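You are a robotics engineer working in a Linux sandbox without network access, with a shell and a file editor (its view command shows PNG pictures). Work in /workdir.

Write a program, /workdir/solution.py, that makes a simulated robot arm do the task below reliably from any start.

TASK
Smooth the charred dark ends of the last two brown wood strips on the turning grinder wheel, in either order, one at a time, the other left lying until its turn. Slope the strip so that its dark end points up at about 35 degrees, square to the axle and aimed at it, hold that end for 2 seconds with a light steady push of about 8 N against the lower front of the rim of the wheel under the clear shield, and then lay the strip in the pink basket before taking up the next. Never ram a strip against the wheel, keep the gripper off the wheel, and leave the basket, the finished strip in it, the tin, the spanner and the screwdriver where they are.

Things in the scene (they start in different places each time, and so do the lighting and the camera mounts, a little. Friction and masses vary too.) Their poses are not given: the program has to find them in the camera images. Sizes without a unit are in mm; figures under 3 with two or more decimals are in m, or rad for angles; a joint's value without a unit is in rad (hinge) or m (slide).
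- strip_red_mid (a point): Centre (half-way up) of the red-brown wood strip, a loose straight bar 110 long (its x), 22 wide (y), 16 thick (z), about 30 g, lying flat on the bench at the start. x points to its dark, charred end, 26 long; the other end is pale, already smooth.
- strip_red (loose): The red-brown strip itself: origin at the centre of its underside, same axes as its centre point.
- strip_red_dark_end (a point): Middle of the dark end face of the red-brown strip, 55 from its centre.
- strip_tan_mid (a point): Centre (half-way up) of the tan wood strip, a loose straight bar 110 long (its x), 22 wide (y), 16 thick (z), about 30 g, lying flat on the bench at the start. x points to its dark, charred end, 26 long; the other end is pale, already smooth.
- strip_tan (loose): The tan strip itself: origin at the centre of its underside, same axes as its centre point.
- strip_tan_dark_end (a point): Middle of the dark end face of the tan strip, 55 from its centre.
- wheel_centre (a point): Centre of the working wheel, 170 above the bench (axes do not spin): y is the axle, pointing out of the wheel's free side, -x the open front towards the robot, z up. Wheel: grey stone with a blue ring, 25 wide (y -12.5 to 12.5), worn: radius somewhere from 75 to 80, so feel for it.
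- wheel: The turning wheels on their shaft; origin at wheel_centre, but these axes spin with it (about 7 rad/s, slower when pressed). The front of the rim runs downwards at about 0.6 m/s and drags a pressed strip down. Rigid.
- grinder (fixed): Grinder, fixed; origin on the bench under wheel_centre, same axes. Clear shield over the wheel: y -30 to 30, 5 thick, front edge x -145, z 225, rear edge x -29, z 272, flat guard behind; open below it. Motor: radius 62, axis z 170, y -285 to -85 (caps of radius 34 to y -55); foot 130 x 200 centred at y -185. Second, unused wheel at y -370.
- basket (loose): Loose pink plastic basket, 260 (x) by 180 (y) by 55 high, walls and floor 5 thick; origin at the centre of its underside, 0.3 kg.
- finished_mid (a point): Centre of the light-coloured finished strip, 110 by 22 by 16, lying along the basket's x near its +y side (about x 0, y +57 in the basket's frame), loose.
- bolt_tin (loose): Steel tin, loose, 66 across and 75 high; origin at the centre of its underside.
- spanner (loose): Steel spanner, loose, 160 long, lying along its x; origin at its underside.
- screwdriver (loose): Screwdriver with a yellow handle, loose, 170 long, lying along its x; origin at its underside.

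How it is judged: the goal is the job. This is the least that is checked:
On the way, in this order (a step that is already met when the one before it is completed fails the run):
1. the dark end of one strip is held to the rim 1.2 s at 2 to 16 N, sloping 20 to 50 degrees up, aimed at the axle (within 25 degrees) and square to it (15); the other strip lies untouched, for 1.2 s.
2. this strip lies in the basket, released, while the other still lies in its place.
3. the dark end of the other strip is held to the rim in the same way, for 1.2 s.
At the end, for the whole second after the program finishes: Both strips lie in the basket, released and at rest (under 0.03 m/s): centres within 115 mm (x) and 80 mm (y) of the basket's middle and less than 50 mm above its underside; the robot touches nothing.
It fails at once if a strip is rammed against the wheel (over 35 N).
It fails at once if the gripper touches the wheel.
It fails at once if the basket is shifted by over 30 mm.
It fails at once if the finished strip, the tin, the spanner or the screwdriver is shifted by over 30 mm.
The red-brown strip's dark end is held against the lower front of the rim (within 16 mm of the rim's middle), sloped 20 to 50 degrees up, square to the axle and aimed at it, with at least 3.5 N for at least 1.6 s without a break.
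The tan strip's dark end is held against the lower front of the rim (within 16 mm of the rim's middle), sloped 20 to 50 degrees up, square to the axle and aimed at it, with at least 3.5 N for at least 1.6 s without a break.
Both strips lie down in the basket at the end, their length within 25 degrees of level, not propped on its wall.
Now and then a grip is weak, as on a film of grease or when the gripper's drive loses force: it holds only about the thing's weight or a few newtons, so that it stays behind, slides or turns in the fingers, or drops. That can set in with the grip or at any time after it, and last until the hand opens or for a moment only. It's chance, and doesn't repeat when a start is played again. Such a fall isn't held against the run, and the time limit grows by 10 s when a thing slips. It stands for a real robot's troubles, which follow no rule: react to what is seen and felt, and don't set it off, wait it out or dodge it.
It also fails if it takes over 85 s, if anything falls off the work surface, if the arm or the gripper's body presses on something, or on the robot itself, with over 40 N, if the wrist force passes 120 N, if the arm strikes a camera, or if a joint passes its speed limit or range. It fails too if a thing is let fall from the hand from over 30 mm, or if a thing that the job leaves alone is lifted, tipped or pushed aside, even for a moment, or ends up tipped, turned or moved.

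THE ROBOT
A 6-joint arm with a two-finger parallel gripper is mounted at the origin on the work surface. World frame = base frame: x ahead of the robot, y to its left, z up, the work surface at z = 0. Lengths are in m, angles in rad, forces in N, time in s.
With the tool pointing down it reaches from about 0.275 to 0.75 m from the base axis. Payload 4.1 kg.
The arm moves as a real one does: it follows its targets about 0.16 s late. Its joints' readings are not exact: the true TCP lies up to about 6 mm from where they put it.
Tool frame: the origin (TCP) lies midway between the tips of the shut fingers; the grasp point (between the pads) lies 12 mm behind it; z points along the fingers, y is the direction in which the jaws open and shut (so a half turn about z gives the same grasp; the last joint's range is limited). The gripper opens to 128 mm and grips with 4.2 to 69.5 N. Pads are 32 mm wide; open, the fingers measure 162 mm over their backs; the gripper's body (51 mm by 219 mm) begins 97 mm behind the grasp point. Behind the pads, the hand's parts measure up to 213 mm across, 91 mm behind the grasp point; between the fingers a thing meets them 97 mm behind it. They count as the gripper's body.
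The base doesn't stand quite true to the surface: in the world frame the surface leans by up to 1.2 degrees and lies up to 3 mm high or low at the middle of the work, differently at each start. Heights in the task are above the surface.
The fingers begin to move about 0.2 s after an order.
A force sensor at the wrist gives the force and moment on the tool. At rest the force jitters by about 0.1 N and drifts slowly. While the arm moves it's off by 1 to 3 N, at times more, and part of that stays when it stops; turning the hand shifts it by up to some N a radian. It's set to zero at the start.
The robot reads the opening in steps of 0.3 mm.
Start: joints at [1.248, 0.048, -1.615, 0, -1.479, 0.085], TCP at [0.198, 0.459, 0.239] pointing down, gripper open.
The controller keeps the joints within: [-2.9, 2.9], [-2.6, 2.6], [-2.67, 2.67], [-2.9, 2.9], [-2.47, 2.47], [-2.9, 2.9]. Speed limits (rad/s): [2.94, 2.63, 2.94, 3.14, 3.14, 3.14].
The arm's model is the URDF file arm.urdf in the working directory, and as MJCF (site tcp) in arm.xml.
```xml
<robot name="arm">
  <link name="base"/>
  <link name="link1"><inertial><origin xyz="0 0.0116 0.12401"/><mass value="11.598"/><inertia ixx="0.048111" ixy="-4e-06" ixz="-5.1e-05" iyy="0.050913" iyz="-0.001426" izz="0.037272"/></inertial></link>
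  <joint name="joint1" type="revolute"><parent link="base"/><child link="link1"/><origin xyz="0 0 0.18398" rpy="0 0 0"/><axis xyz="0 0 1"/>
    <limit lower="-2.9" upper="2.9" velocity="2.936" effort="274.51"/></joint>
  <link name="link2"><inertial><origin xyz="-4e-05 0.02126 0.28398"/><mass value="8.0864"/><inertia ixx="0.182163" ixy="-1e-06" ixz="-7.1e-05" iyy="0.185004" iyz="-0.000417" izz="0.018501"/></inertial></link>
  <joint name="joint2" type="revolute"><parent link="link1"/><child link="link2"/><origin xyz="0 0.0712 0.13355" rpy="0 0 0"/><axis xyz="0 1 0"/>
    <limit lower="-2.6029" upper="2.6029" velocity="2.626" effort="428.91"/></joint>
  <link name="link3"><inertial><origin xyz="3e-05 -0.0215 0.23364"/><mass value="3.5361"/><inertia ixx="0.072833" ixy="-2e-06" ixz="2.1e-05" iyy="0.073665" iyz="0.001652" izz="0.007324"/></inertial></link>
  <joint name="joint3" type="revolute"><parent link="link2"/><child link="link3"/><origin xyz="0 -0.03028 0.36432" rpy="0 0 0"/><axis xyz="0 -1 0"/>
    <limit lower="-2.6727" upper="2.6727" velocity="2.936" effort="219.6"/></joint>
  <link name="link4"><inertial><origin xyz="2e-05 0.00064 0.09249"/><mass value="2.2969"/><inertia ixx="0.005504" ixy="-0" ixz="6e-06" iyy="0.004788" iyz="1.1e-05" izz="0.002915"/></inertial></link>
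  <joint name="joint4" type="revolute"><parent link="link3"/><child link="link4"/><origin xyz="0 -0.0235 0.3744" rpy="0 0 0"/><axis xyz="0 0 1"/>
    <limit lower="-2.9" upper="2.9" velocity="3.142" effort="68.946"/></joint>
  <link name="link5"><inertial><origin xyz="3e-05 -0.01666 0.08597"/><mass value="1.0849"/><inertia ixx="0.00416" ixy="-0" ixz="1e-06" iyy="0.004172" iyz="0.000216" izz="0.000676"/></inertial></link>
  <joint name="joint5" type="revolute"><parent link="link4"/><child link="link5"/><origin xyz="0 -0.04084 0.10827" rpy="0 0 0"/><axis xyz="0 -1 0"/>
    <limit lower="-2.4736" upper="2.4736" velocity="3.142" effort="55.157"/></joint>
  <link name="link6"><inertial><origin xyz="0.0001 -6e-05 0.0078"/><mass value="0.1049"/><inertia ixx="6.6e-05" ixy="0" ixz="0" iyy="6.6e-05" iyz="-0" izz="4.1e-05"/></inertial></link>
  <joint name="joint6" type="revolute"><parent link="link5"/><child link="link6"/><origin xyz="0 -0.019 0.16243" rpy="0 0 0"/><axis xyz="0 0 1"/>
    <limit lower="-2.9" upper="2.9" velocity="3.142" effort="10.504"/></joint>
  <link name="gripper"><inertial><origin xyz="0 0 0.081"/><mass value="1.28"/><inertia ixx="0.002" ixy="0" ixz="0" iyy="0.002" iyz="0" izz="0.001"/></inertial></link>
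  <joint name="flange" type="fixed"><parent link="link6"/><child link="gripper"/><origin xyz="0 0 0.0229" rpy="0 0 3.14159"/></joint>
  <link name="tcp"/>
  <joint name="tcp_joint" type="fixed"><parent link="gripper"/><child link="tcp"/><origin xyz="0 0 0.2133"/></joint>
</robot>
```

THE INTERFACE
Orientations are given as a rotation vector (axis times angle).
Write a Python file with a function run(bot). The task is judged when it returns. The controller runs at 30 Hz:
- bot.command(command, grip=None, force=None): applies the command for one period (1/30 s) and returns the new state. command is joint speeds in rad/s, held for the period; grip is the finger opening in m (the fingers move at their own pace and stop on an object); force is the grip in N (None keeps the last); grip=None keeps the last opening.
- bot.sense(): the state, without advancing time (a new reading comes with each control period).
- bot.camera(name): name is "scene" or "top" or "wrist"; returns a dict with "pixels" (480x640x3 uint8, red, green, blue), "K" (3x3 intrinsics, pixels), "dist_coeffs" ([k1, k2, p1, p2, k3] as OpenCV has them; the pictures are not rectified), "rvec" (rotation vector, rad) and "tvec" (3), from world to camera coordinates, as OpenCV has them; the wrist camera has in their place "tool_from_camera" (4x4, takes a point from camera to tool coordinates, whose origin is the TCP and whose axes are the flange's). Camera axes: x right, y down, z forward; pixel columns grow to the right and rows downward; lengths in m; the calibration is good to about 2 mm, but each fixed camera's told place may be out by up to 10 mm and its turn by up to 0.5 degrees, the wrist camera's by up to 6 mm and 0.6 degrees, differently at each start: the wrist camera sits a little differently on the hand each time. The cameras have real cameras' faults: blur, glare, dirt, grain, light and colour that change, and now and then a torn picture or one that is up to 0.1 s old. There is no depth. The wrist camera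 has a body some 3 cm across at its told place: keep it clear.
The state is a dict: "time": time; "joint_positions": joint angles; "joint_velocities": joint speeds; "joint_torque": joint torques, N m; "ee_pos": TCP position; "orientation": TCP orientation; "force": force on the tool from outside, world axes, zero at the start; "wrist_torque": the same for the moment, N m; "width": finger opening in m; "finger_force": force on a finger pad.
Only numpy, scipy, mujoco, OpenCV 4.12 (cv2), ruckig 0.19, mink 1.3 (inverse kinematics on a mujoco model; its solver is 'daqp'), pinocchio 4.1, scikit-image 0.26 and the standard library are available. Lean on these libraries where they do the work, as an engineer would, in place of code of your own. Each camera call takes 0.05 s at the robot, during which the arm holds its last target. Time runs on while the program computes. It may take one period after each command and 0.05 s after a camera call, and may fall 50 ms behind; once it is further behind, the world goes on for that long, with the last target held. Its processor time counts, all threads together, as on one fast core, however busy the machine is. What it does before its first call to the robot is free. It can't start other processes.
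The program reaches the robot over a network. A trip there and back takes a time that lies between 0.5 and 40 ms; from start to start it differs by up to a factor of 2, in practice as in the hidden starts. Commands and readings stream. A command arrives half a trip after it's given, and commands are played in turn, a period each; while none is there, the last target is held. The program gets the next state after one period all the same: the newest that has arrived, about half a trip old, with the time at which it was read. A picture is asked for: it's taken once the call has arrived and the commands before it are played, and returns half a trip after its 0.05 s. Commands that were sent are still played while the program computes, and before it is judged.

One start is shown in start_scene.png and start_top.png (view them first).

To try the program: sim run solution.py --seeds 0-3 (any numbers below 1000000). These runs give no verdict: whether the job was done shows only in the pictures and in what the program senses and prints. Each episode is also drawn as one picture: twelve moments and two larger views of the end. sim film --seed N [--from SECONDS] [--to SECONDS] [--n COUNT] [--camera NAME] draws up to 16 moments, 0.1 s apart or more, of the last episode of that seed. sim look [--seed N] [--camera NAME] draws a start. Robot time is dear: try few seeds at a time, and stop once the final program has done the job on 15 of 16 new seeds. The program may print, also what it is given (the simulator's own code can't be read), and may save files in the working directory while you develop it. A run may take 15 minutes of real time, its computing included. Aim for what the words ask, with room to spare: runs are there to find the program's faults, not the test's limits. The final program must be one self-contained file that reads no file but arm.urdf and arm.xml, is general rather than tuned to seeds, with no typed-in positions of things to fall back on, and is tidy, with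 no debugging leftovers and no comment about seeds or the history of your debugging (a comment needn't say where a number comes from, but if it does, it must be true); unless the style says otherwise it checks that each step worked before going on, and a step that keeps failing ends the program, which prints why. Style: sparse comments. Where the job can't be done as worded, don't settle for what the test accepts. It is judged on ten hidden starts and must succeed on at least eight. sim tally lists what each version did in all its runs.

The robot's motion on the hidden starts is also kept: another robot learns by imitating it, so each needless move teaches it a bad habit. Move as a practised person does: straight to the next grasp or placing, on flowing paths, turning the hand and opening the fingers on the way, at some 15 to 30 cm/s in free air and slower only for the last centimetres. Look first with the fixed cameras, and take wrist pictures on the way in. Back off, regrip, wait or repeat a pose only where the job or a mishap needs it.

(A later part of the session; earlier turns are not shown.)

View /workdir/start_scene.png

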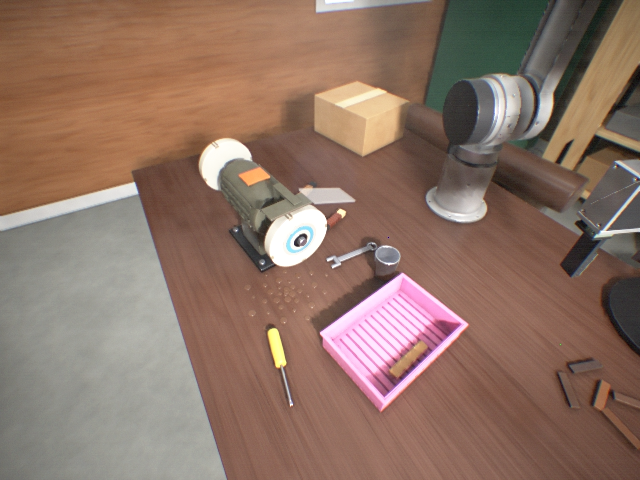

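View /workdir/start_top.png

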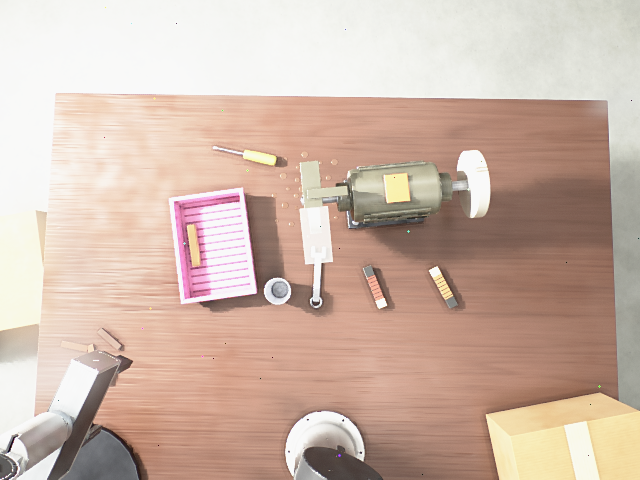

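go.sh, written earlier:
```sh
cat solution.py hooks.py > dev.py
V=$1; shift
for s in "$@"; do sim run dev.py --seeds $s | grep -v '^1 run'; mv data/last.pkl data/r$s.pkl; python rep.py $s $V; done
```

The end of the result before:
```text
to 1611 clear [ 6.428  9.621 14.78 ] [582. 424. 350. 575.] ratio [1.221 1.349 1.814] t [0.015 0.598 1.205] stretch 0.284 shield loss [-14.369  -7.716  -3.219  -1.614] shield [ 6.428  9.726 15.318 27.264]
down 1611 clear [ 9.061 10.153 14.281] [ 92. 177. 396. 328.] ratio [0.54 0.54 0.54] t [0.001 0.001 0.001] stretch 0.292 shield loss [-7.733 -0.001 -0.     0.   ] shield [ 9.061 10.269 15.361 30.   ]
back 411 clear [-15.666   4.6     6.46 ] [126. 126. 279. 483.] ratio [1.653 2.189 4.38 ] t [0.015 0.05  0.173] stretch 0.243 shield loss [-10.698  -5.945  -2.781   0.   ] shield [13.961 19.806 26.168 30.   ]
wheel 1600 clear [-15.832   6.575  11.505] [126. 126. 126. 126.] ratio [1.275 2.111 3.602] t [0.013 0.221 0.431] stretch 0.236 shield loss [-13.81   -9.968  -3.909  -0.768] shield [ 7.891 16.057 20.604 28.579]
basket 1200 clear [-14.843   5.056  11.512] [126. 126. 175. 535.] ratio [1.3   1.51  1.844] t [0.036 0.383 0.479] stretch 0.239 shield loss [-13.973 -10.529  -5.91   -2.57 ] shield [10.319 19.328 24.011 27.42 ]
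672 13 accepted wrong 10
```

```bash
cd /workdir && bash go.sh -v 105 | grep -v 'fit <gen'; awk 'length>122{print FNR": "length}' solution.py
```

```text
seed 105: ran (32.72 s, 0.41 s of it while the program computed)
  peaks (forces smoothed over 0.04 s; joint_speed as a share of its limit): {'wrist_N': 11.98, 'joint_speed': 0.59}
  printed:
    strip 1 is smoothed and lies in the basket
    strip 2 is smoothed and lies in the basket
seed 105 drawn, picture: /workdir/pics/film_53_105.png
 0.00 survey
 0.00 pick
 0.00 choose_grasp ((0.01, 0, 0, 0), np.float64(0.03))
 4.43    bands see_lying d [ -7.8 -17.8   4.2 -11.2] p [ 0.4331 -0.149   0.0122 -2.7298] match 0.80
 4.53    bands see_lying d [ -7.9 -17.3   4.2 -11.6] p [ 0.433  -0.1484  0.0122 -2.7302] match 0.80
 5.69 smooth
 8.32    bands still_sits d [ 0.7 -0.1  2.8  0. ] p [ 0.0107 -0.0001  0.0068  0.    ] match 0.86
 8.32    rim 3.4
 8.32 press
12.82 pressed True felt -0.7
13.19 lay_in_basket
15.06    bands still_sits d [ 0.5 -0.1  2.1  0. ] p [ 0.0105 -0.0001  0.0061  0.    ] match 0.80
15.06 put_down
16.35    bands lay_in_basket d [ 1.4 -0.  -0.4 -1.4] p [0.5515 0.3018 0.0198 0.1379] match 0.84
16.35 pick
16.35 choose_grasp ((0.01, 0, 0, 0), np.float64(0.03))
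19.54    bands see_lying d [ 0.7 -0.2  3.8  0.3] p [ 0.4443 -0.2963  0.0159  0.0602] match 0.66
19.63    bands see_lying d [0.1 0.1 2.8 3.3] p [ 0.4437 -0.2961  0.015   0.0632] match 0.71
20.77 smooth
22.86    bands still_sits d [-0.2 -0.1  1.1  0. ] p [ 0.0098 -0.0001  0.0051  0.    ] match 0.85
22.86    rim 0.7
22.86 press
26.99 pressed True felt -1.9
27.36 lay_in_basket
29.02    bands still_sits d [-0.5  0.  -0.4  0. ] p [0.0095 0.     0.0036 0.    ] match 0.85
29.02 put_down
30.34    bands lay_in_basket d [-1.  -0.2 -1.5  5.4] p [0.4582 0.2596 0.0187 0.1446] match 0.82
  pick t 0.8-5.7 maxF 19.5;  press t 8.4-12.8 maxF 8.1; contact at +2.2s f [3.  6.3 8.  8.1 8.  7.9 7.9 8.1 8.  8. ] q3 -2.537
  put_down t 15.1-16.3 maxF 2.5;  pick t 16.4-20.8 maxF 2.5;  press t 22.9-27.0 maxF 8.8; contact at +1.8s f [2.6 6.1 8.3 8.5 8.5 8.5 8.4 8.4 8.4 8.4] q3 -2.541
  put_down t 29.1-30.2 maxF 2.5;
  cmd speed max [0.7 1.  1.  0.8 1.1 2. ] [18.2, 14.5, 14.5, 7.8, 27.7, 7.7] q3min -2.597 q5max -0.38
```

```bash
cd /workdir && md5sum solution.py && sim run solution.py --seeds 200-203 | grep -v drawn
```

```text
842e4790ff6fa943d38870c745bbd106  solution.py
seed 200: ran (37.16 s, 0.63 s of it while the program computed)
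  peaks (forces smoothed over 0.04 s; joint_speed as a share of its limit): {'wrist_N': 9.32, 'joint_speed': 0.43}
  printed:
    the hand is empty: looking for the strip
    strip 1 is smoothed and lies in the basket
    strip 2 is smoothed and lies in the basket
seed 201: ran (33.46 s, 0.42 s of it while the program computed)
  peaks (forces smoothed over 0.04 s; joint_speed as a share of its limit): {'wrist_N': 8.2, 'joint_speed': 0.61}
  printed:
    strip 1 is smoothed and lies in the basket
    strip 2 is smoothed and lies in the basket
seed 202: ran (35.78 s, 0.56 s of it while the program computed)
  peaks (forces smoothed over 0.04 s; joint_speed as a share of its limit): {'wrist_N': 8.3, 'joint_speed': 0.64}
  printed:
    the hand is empty: looking for the strip
    strip 1 is smoothed and lies in the basket
    strip 2 is smoothed and lies in the basket
seed 203: ran (32.23 s, 0.47 s of it while the program computed)
  peaks (forces smoothed over 0.04 s; joint_speed as a share of its limit): {'wrist_N': 8.38, 'joint_speed': 0.64}
  printed:
    strip 1 is smoothed and lies in the basket
    strip 2 is smoothed and lies in the basket
4 run
```

```bash
cd /workdir && sim run solution.py --seeds 204-207 | grep -v drawn
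```

```text
seed 204: ran (32.46 s, 0.48 s of it while the program computed)
  peaks (forces smoothed over 0.04 s; joint_speed as a share of its limit): {'wrist_N': 8.36, 'joint_speed': 0.64}
  printed:
    strip 1 is smoothed and lies in the basket
    strip 2 is smoothed and lies in the basket
seed 205: ran (33.5 s, 0.46 s of it while the program computed)
  peaks (forces smoothed over 0.04 s; joint_speed as a share of its limit): {'wrist_N': 8.41, 'joint_speed': 0.51}
  printed:
    strip 1 is smoothed and lies in the basket
    strip 2 is smoothed and lies in the basket
seed 206: ran (33.57 s, 0.43 s of it while the program computed)
  peaks (forces smoothed over 0.04 s; joint_speed as a share of its limit): {'wrist_N': 8.21, 'joint_speed': 0.6}
  printed:
    strip 1 is smoothed and lies in the basket
    strip 2 is smoothed and lies in the basket
seed 207: ran (32.75 s, 0.44 s of it while the program computed)
  peaks (forces smoothed over 0.04 s; joint_speed as a share of its limit): {'wrist_N': 9.6, 'joint_speed': 0.63}
  printed:
    strip 1 is smoothed and lies in the basket
    strip 2 is smoothed and lies in the basket
4 run
```

```bash
cd /workdir && sim run solution.py --seeds 208-211 | grep -v drawn
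```

```text
seed 208: ran (40.18 s, 0.53 s of it while the program computed)
  peaks (forces smoothed over 0.04 s; joint_speed as a share of its limit): {'wrist_N': 9.17, 'joint_speed': 0.63}
  printed:
    strip 1 is smoothed and lies in the basket
    the grip is weak: putting the strip down
    strip 2 is smoothed and lies in the basket
seed 209: ran (48.67 s, 0.73 s of it while the program computed)
  peaks (forces smoothed over 0.04 s; joint_speed as a share of its limit): {'wrist_N': 9.66, 'joint_speed': 0.49}
  printed:
    strip 1 is smoothed and lies in the basket
    the grip is weak: putting the strip down
    the hand is empty: looking for the strip
    the hand is empty: looking for the strip
    strip 2 is smoothed and lies in the basket
seed 210: ran (32.73 s, 0.42 s of it while the program computed)
  peaks (forces smoothed over 0.04 s; joint_speed as a share of its limit): {'wrist_N': 8.26, 'joint_speed': 0.64}
  printed:
    strip 1 is smoothed and lies in the basket
    strip 2 is smoothed and lies in the basket
seed 211: ran (31.91 s, 0.44 s of it while the program computed)
  peaks (forces smoothed over 0.04 s; joint_speed as a share of its limit): {'wrist_N': 8.6, 'joint_speed': 0.52}
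  printed:
    strip 1 is smoothed and lies in the basket
    strip 2 is smoothed and lies in the basket
4 run
```

```bash
cd /workdir && sim run solution.py --seeds 212-215 | grep -v drawn; sim tally | tail -12; python - <<'E'
import cv2,glob,numpy as np,re
fs=[sorted(glob.glob(f'pics/film_*_{s}.png'))[-1] for s in range(200,216)]
ims=[cv2.putText(cv2.resize(cv2.imread(f)[675:,:600],(440,330),interpolation=cv2.INTER_AREA),str(200+i),(360,25),0,.8,(0,255,255),2) for i,f in enumerate(fs)]
cv2.imwrite('z1.png',np.vstack([np.hstack(ims[i:i+4]) for i in range(0,16,4)]));print(fs[9])
E
```

View /workdir/z1.png

```text
seed 212: ran (44.98 s, 0.53 s of it while the program computed)
  peaks (forces smoothed over 0.04 s; joint_speed as a share of its limit): {'wrist_N': 8.69, 'joint_speed': 0.64}
  printed:
    strip 1 is smoothed and lies in the basket
    the grip is weak: putting the strip down
    strip 2 is smoothed and lies in the basket
seed 213: ran (32.92 s, 0.45 s of it while the program computed)
  peaks (forces smoothed over 0.04 s; joint_speed as a share of its limit): {'wrist_N': 8.57, 'joint_speed': 0.45}
  printed:
    strip 1 is smoothed and lies in the basket
    strip 2 is smoothed and lies in the basket
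seed 214: stopped at 105.01 s: out of time (105.01 s, 3.67 s of it while the program computed)
  peaks (forces smoothed over 0.04 s; joint_speed as a share of its limit): {'wrist_N': 18.8, 'joint_speed': 0.59}
  printed:
    the grip is weak: putting the strip down
    the grip is weak: putting the strip down
    the hand is empty: looking for the strip
    strip 1 is smoothed and lies in the basket
    the grip is weak: putting the strip down
    the hand is empty: looking for the strip
    the strip gives way at the rim: putting the strip down
    the strip gives way at the rim: putting the strip down
    the strip gives way at the rim: putting the strip down
seed 215: ran (32.77 s, 0.46 s of it while the program computed)
  peaks (forces smoothed over 0.04 s; joint_speed as a share of its limit): {'wrist_N': 8.42, 'joint_speed': 0.63}
  printed:
    strip 1 is smoothed and lies in the basket
    strip 2 is smoothed and lies in the basket
4 run
version 7, dev.py: 4 runs, on seeds 0-1,6,12; peak wrist force 14 N, highest fall 0 mm, largest shift of a thing to be left alone 0 mm
version 8, dev.py: 6 runs, on seeds 20-25; peak wrist force 13 N, highest fall 0 mm, largest shift of a thing to be left alone 0 mm
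version 9, devf.py: 1 runs, on seeds 30; peak wrist force 44 N, highest fall 0 mm, largest shift of a thing to be left alone 0 mm
version 10, dev.py: 1 runs, on seeds 30; peak wrist force 8 N, highest fall 1 mm, largest shift of a thing to be left alone 0 mm
version 11, devf.py: 1 runs, on seeds 31; peak wrist force 27 N, highest fall 45 mm, largest shift of a thing to be left alone 12 mm
version 12, devf.py: 1 runs, on seeds 31; peak wrist force 10 N, highest fall 35 mm, largest shift of a thing to be left alone 1 mm
version 13, devf.py: 3 runs, on seeds 32-34; peak wrist force 96 N, highest fall 89 mm, largest shift of a thing to be left alone 0 mm
version 14, devf.py: 1 runs, on seeds 34; peak wrist force 8 N, highest fall 93 mm, largest shift of a thing to be left alone 0 mm
version 15, solution.py: 8 runs, on seeds 100-107; peak wrist force 46 N, highest fall 1 mm, largest shift of a thing to be left alone 0 mm
version 16, dev.py: 1 runs, on seeds 105; peak wrist force 46 N, highest fall 1 mm, largest shift of a thing to be left alone 0 mm
version 17, dev.py: 1 runs, on seeds 105; peak wrist force 12 N, highest fall 1 mm, largest shift of a thing to be left alone 0 mm
version 18, solution.py as it stands: 16 runs, on seeds 200-215; peak wrist force 19 N, highest fall 1 mm, largest shift of a thing to be left alone 0 mm
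pics/film_65_209.png
```

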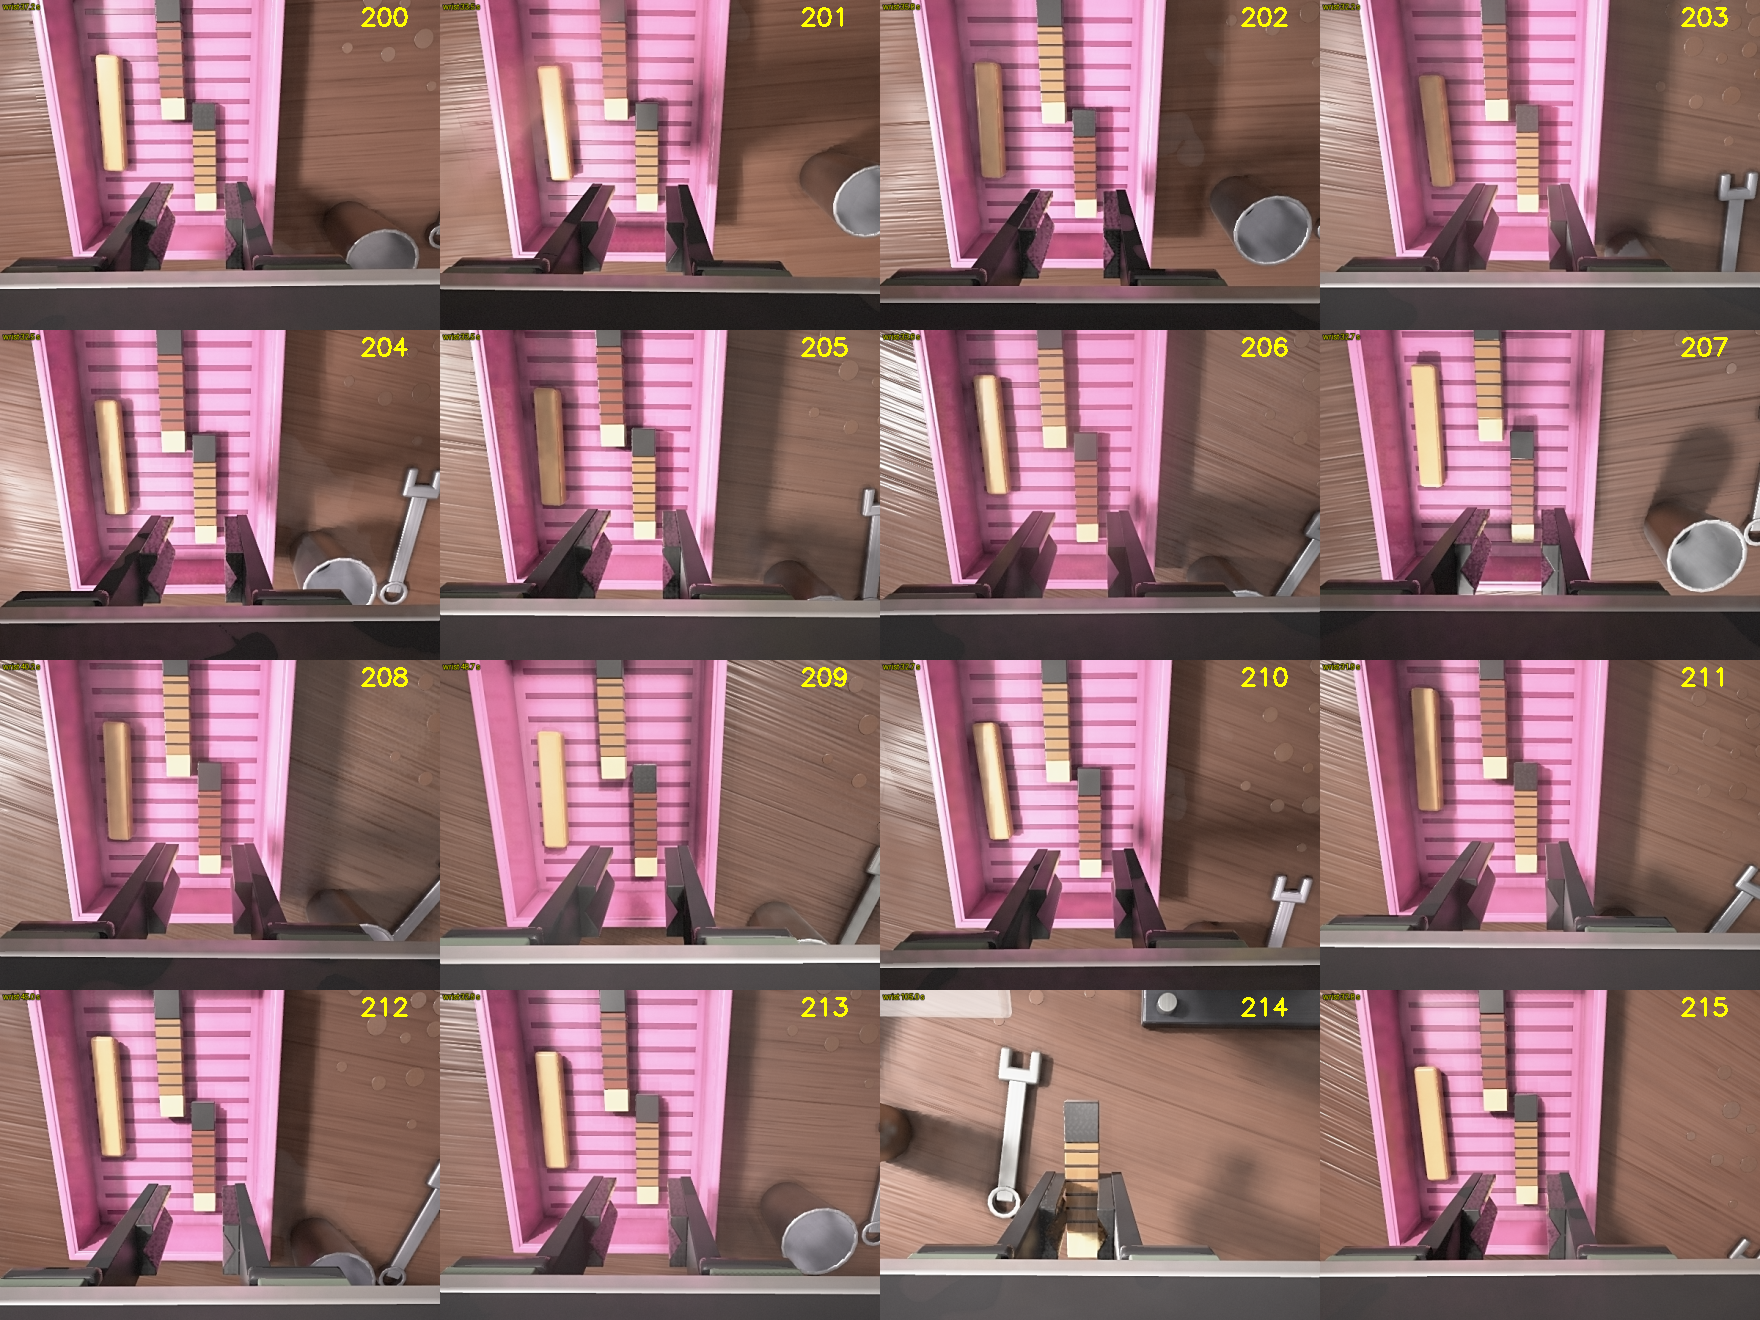

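```bash
cd /workdir && sim film --seed 214 --from 2 --to 55 --n 16 --camera wrist; sim film --seed 214 --from 56 --to 104 --n 16 --camera wrist
```

```text
picture: /workdir/pics/part_4_214.png
picture: /workdir/pics/part_5_214.png
```

View /workdir/pics/part_4_214.png

View /workdir/pics/part_5_214.png

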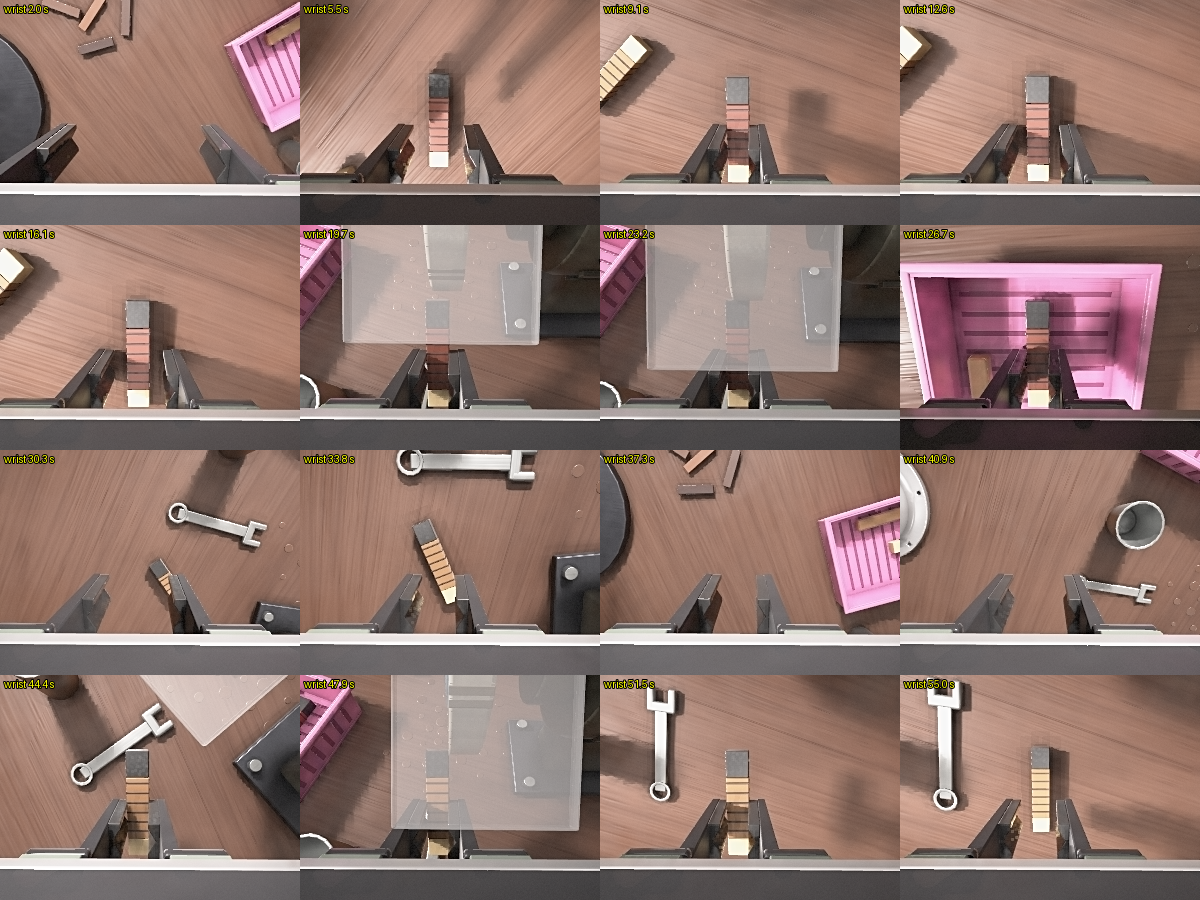

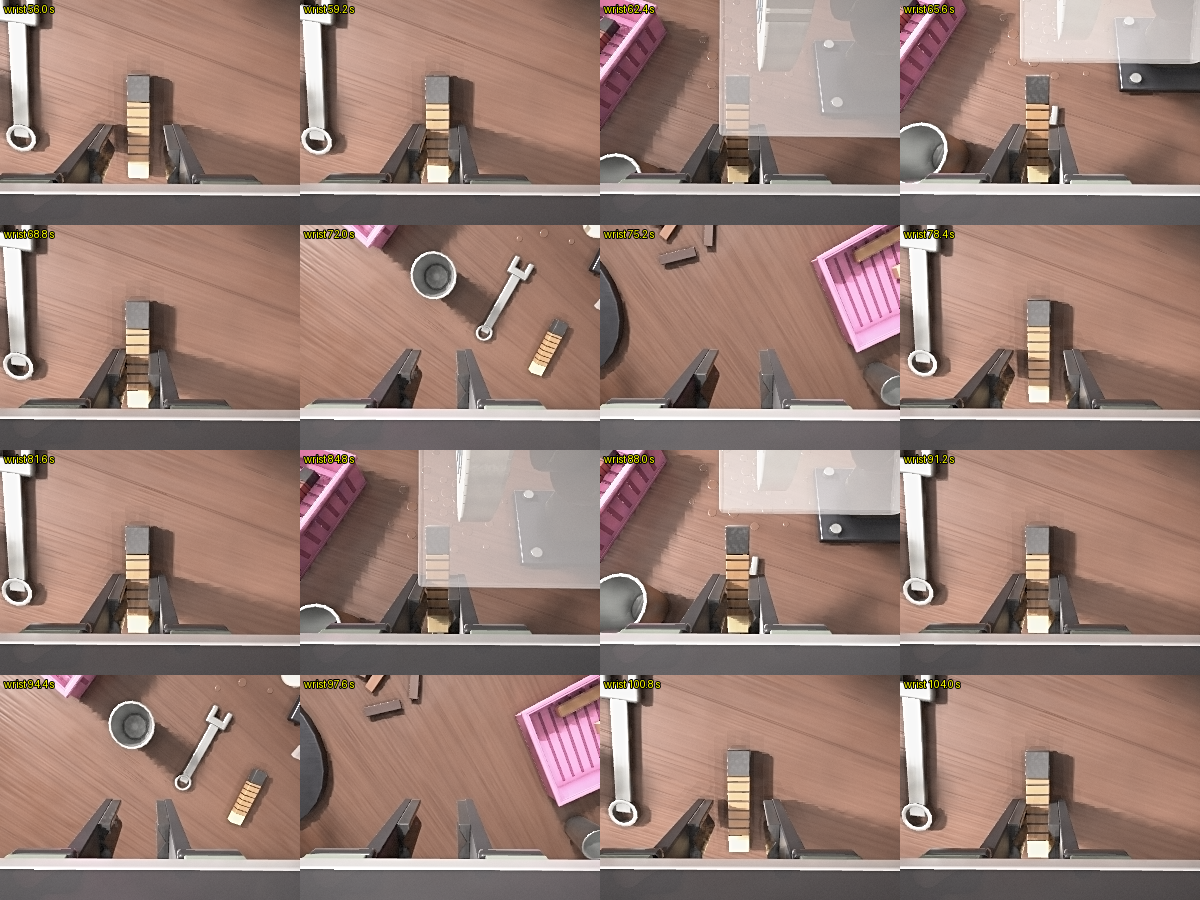

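```bash
cd /workdir && cat > chk.py <<'E'
import subprocess,cv2,numpy as np,sys
def film(s,a,b,n):
    o=subprocess.run(f'sim film --seed {s} --from {a} --to {b} --n {n} --camera wrist',shell=True,capture_output=True,text=True).stdout
    im=cv2.imread(o.split()[-1]);h,w=225,300
    return [im[(i//4)*h:(i//4+1)*h,(i%4)*w:(i%4+1)*w] for i in range(n)]
T=eval(sys.argv[1]);rows=[]
for s,t in T.items():
    f=film(s,9,18.8,8)+film(s,t-7.4,t-6.4,4)[1:3]
    r=np.hstack([cv2.resize(x[:125,90:190],None,fx=1,fy=1) for x in f]);rows.append(cv2.putText(r,str(s),(2,120),0,.5,(0,255,255),2))
if len(rows)%2:rows.append(rows[0]*0)
k=len(rows)//2;cv2.imwrite('z1.png',np.hstack([np.vstack(rows[:k]),np.zeros((125*k,20,3),np.uint8),np.vstack(rows[k:])]))
E
python chk.py "{200:37.16,201:33.46,202:35.78,203:32.23,204:32.46,205:33.5,206:33.57,207:32.75,208:40.18,209:48.67,210:32.73,211:31.91,212:44.98,213:32.92,215:32.77}"
```

View /workdir/z1.png

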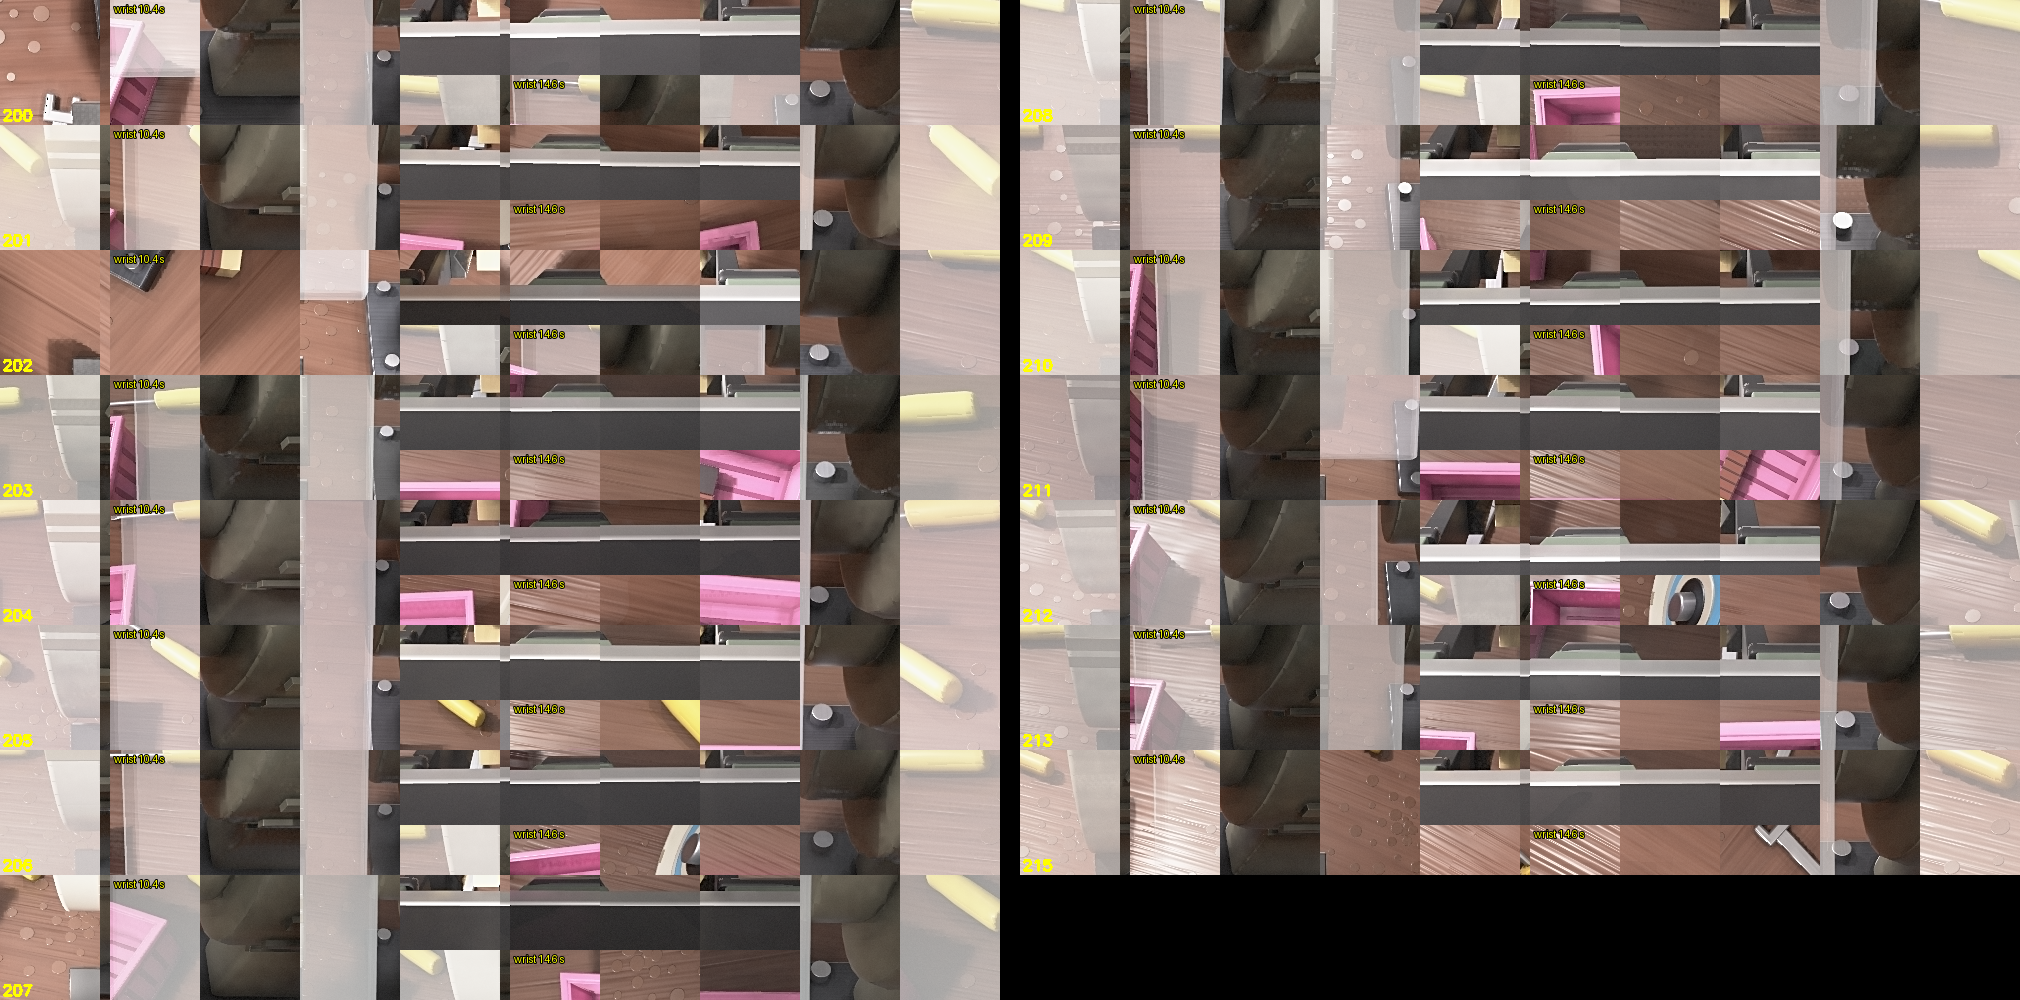

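```bash
cd /workdir && sed -i 's/f=film(s,9,18.8,8)+film(s,t-7.4,t-6.4,4)\[1:3\]/f=film(s,10,20.5,16)[:14:2]+film(s,t-7.2,t-5.7,16)[0:10:4]/' chk.py && python chk.py "{200:37.16,201:33.46,202:35.78,203:32.23,204:32.46,205:33.5,206:33.57,207:32.75,208:40.18,209:48.67,210:32.73,211:31.91,212:44.98,213:32.92,215:32.77}"
```

View /workdir/z1.png

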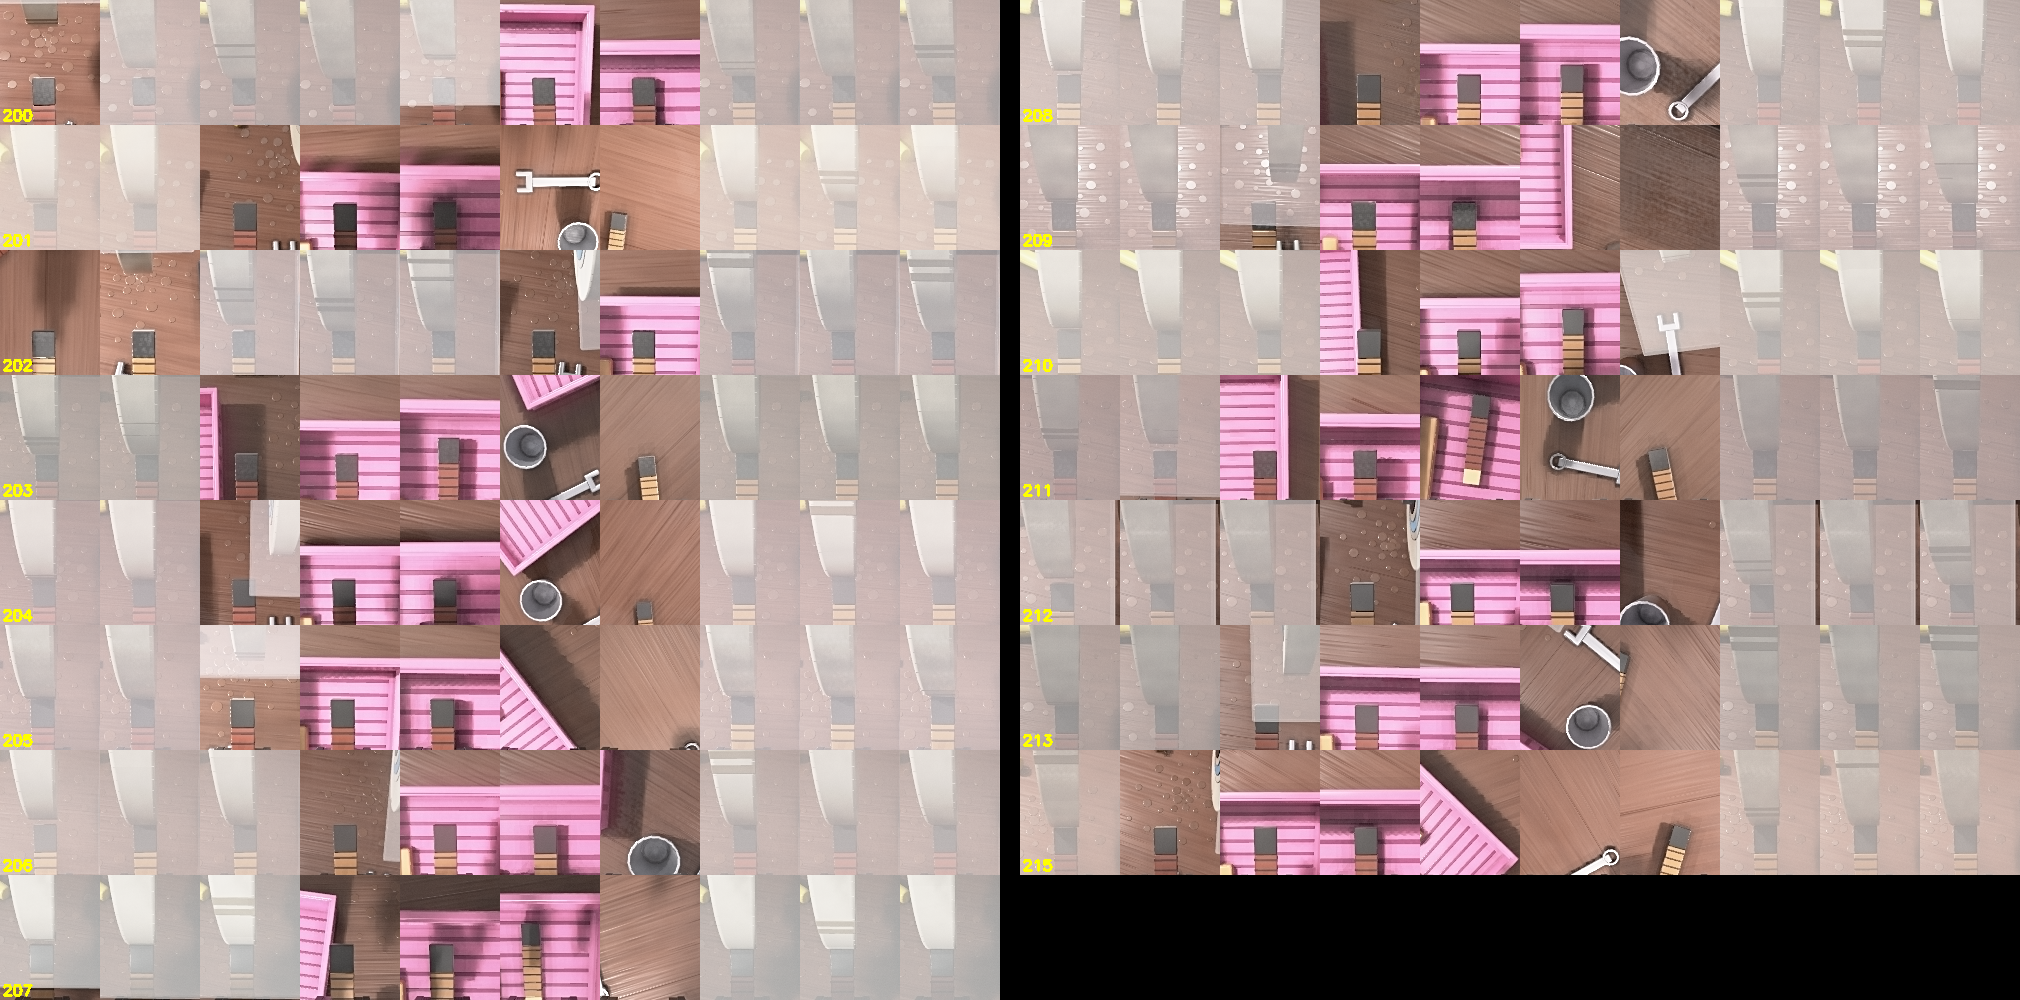

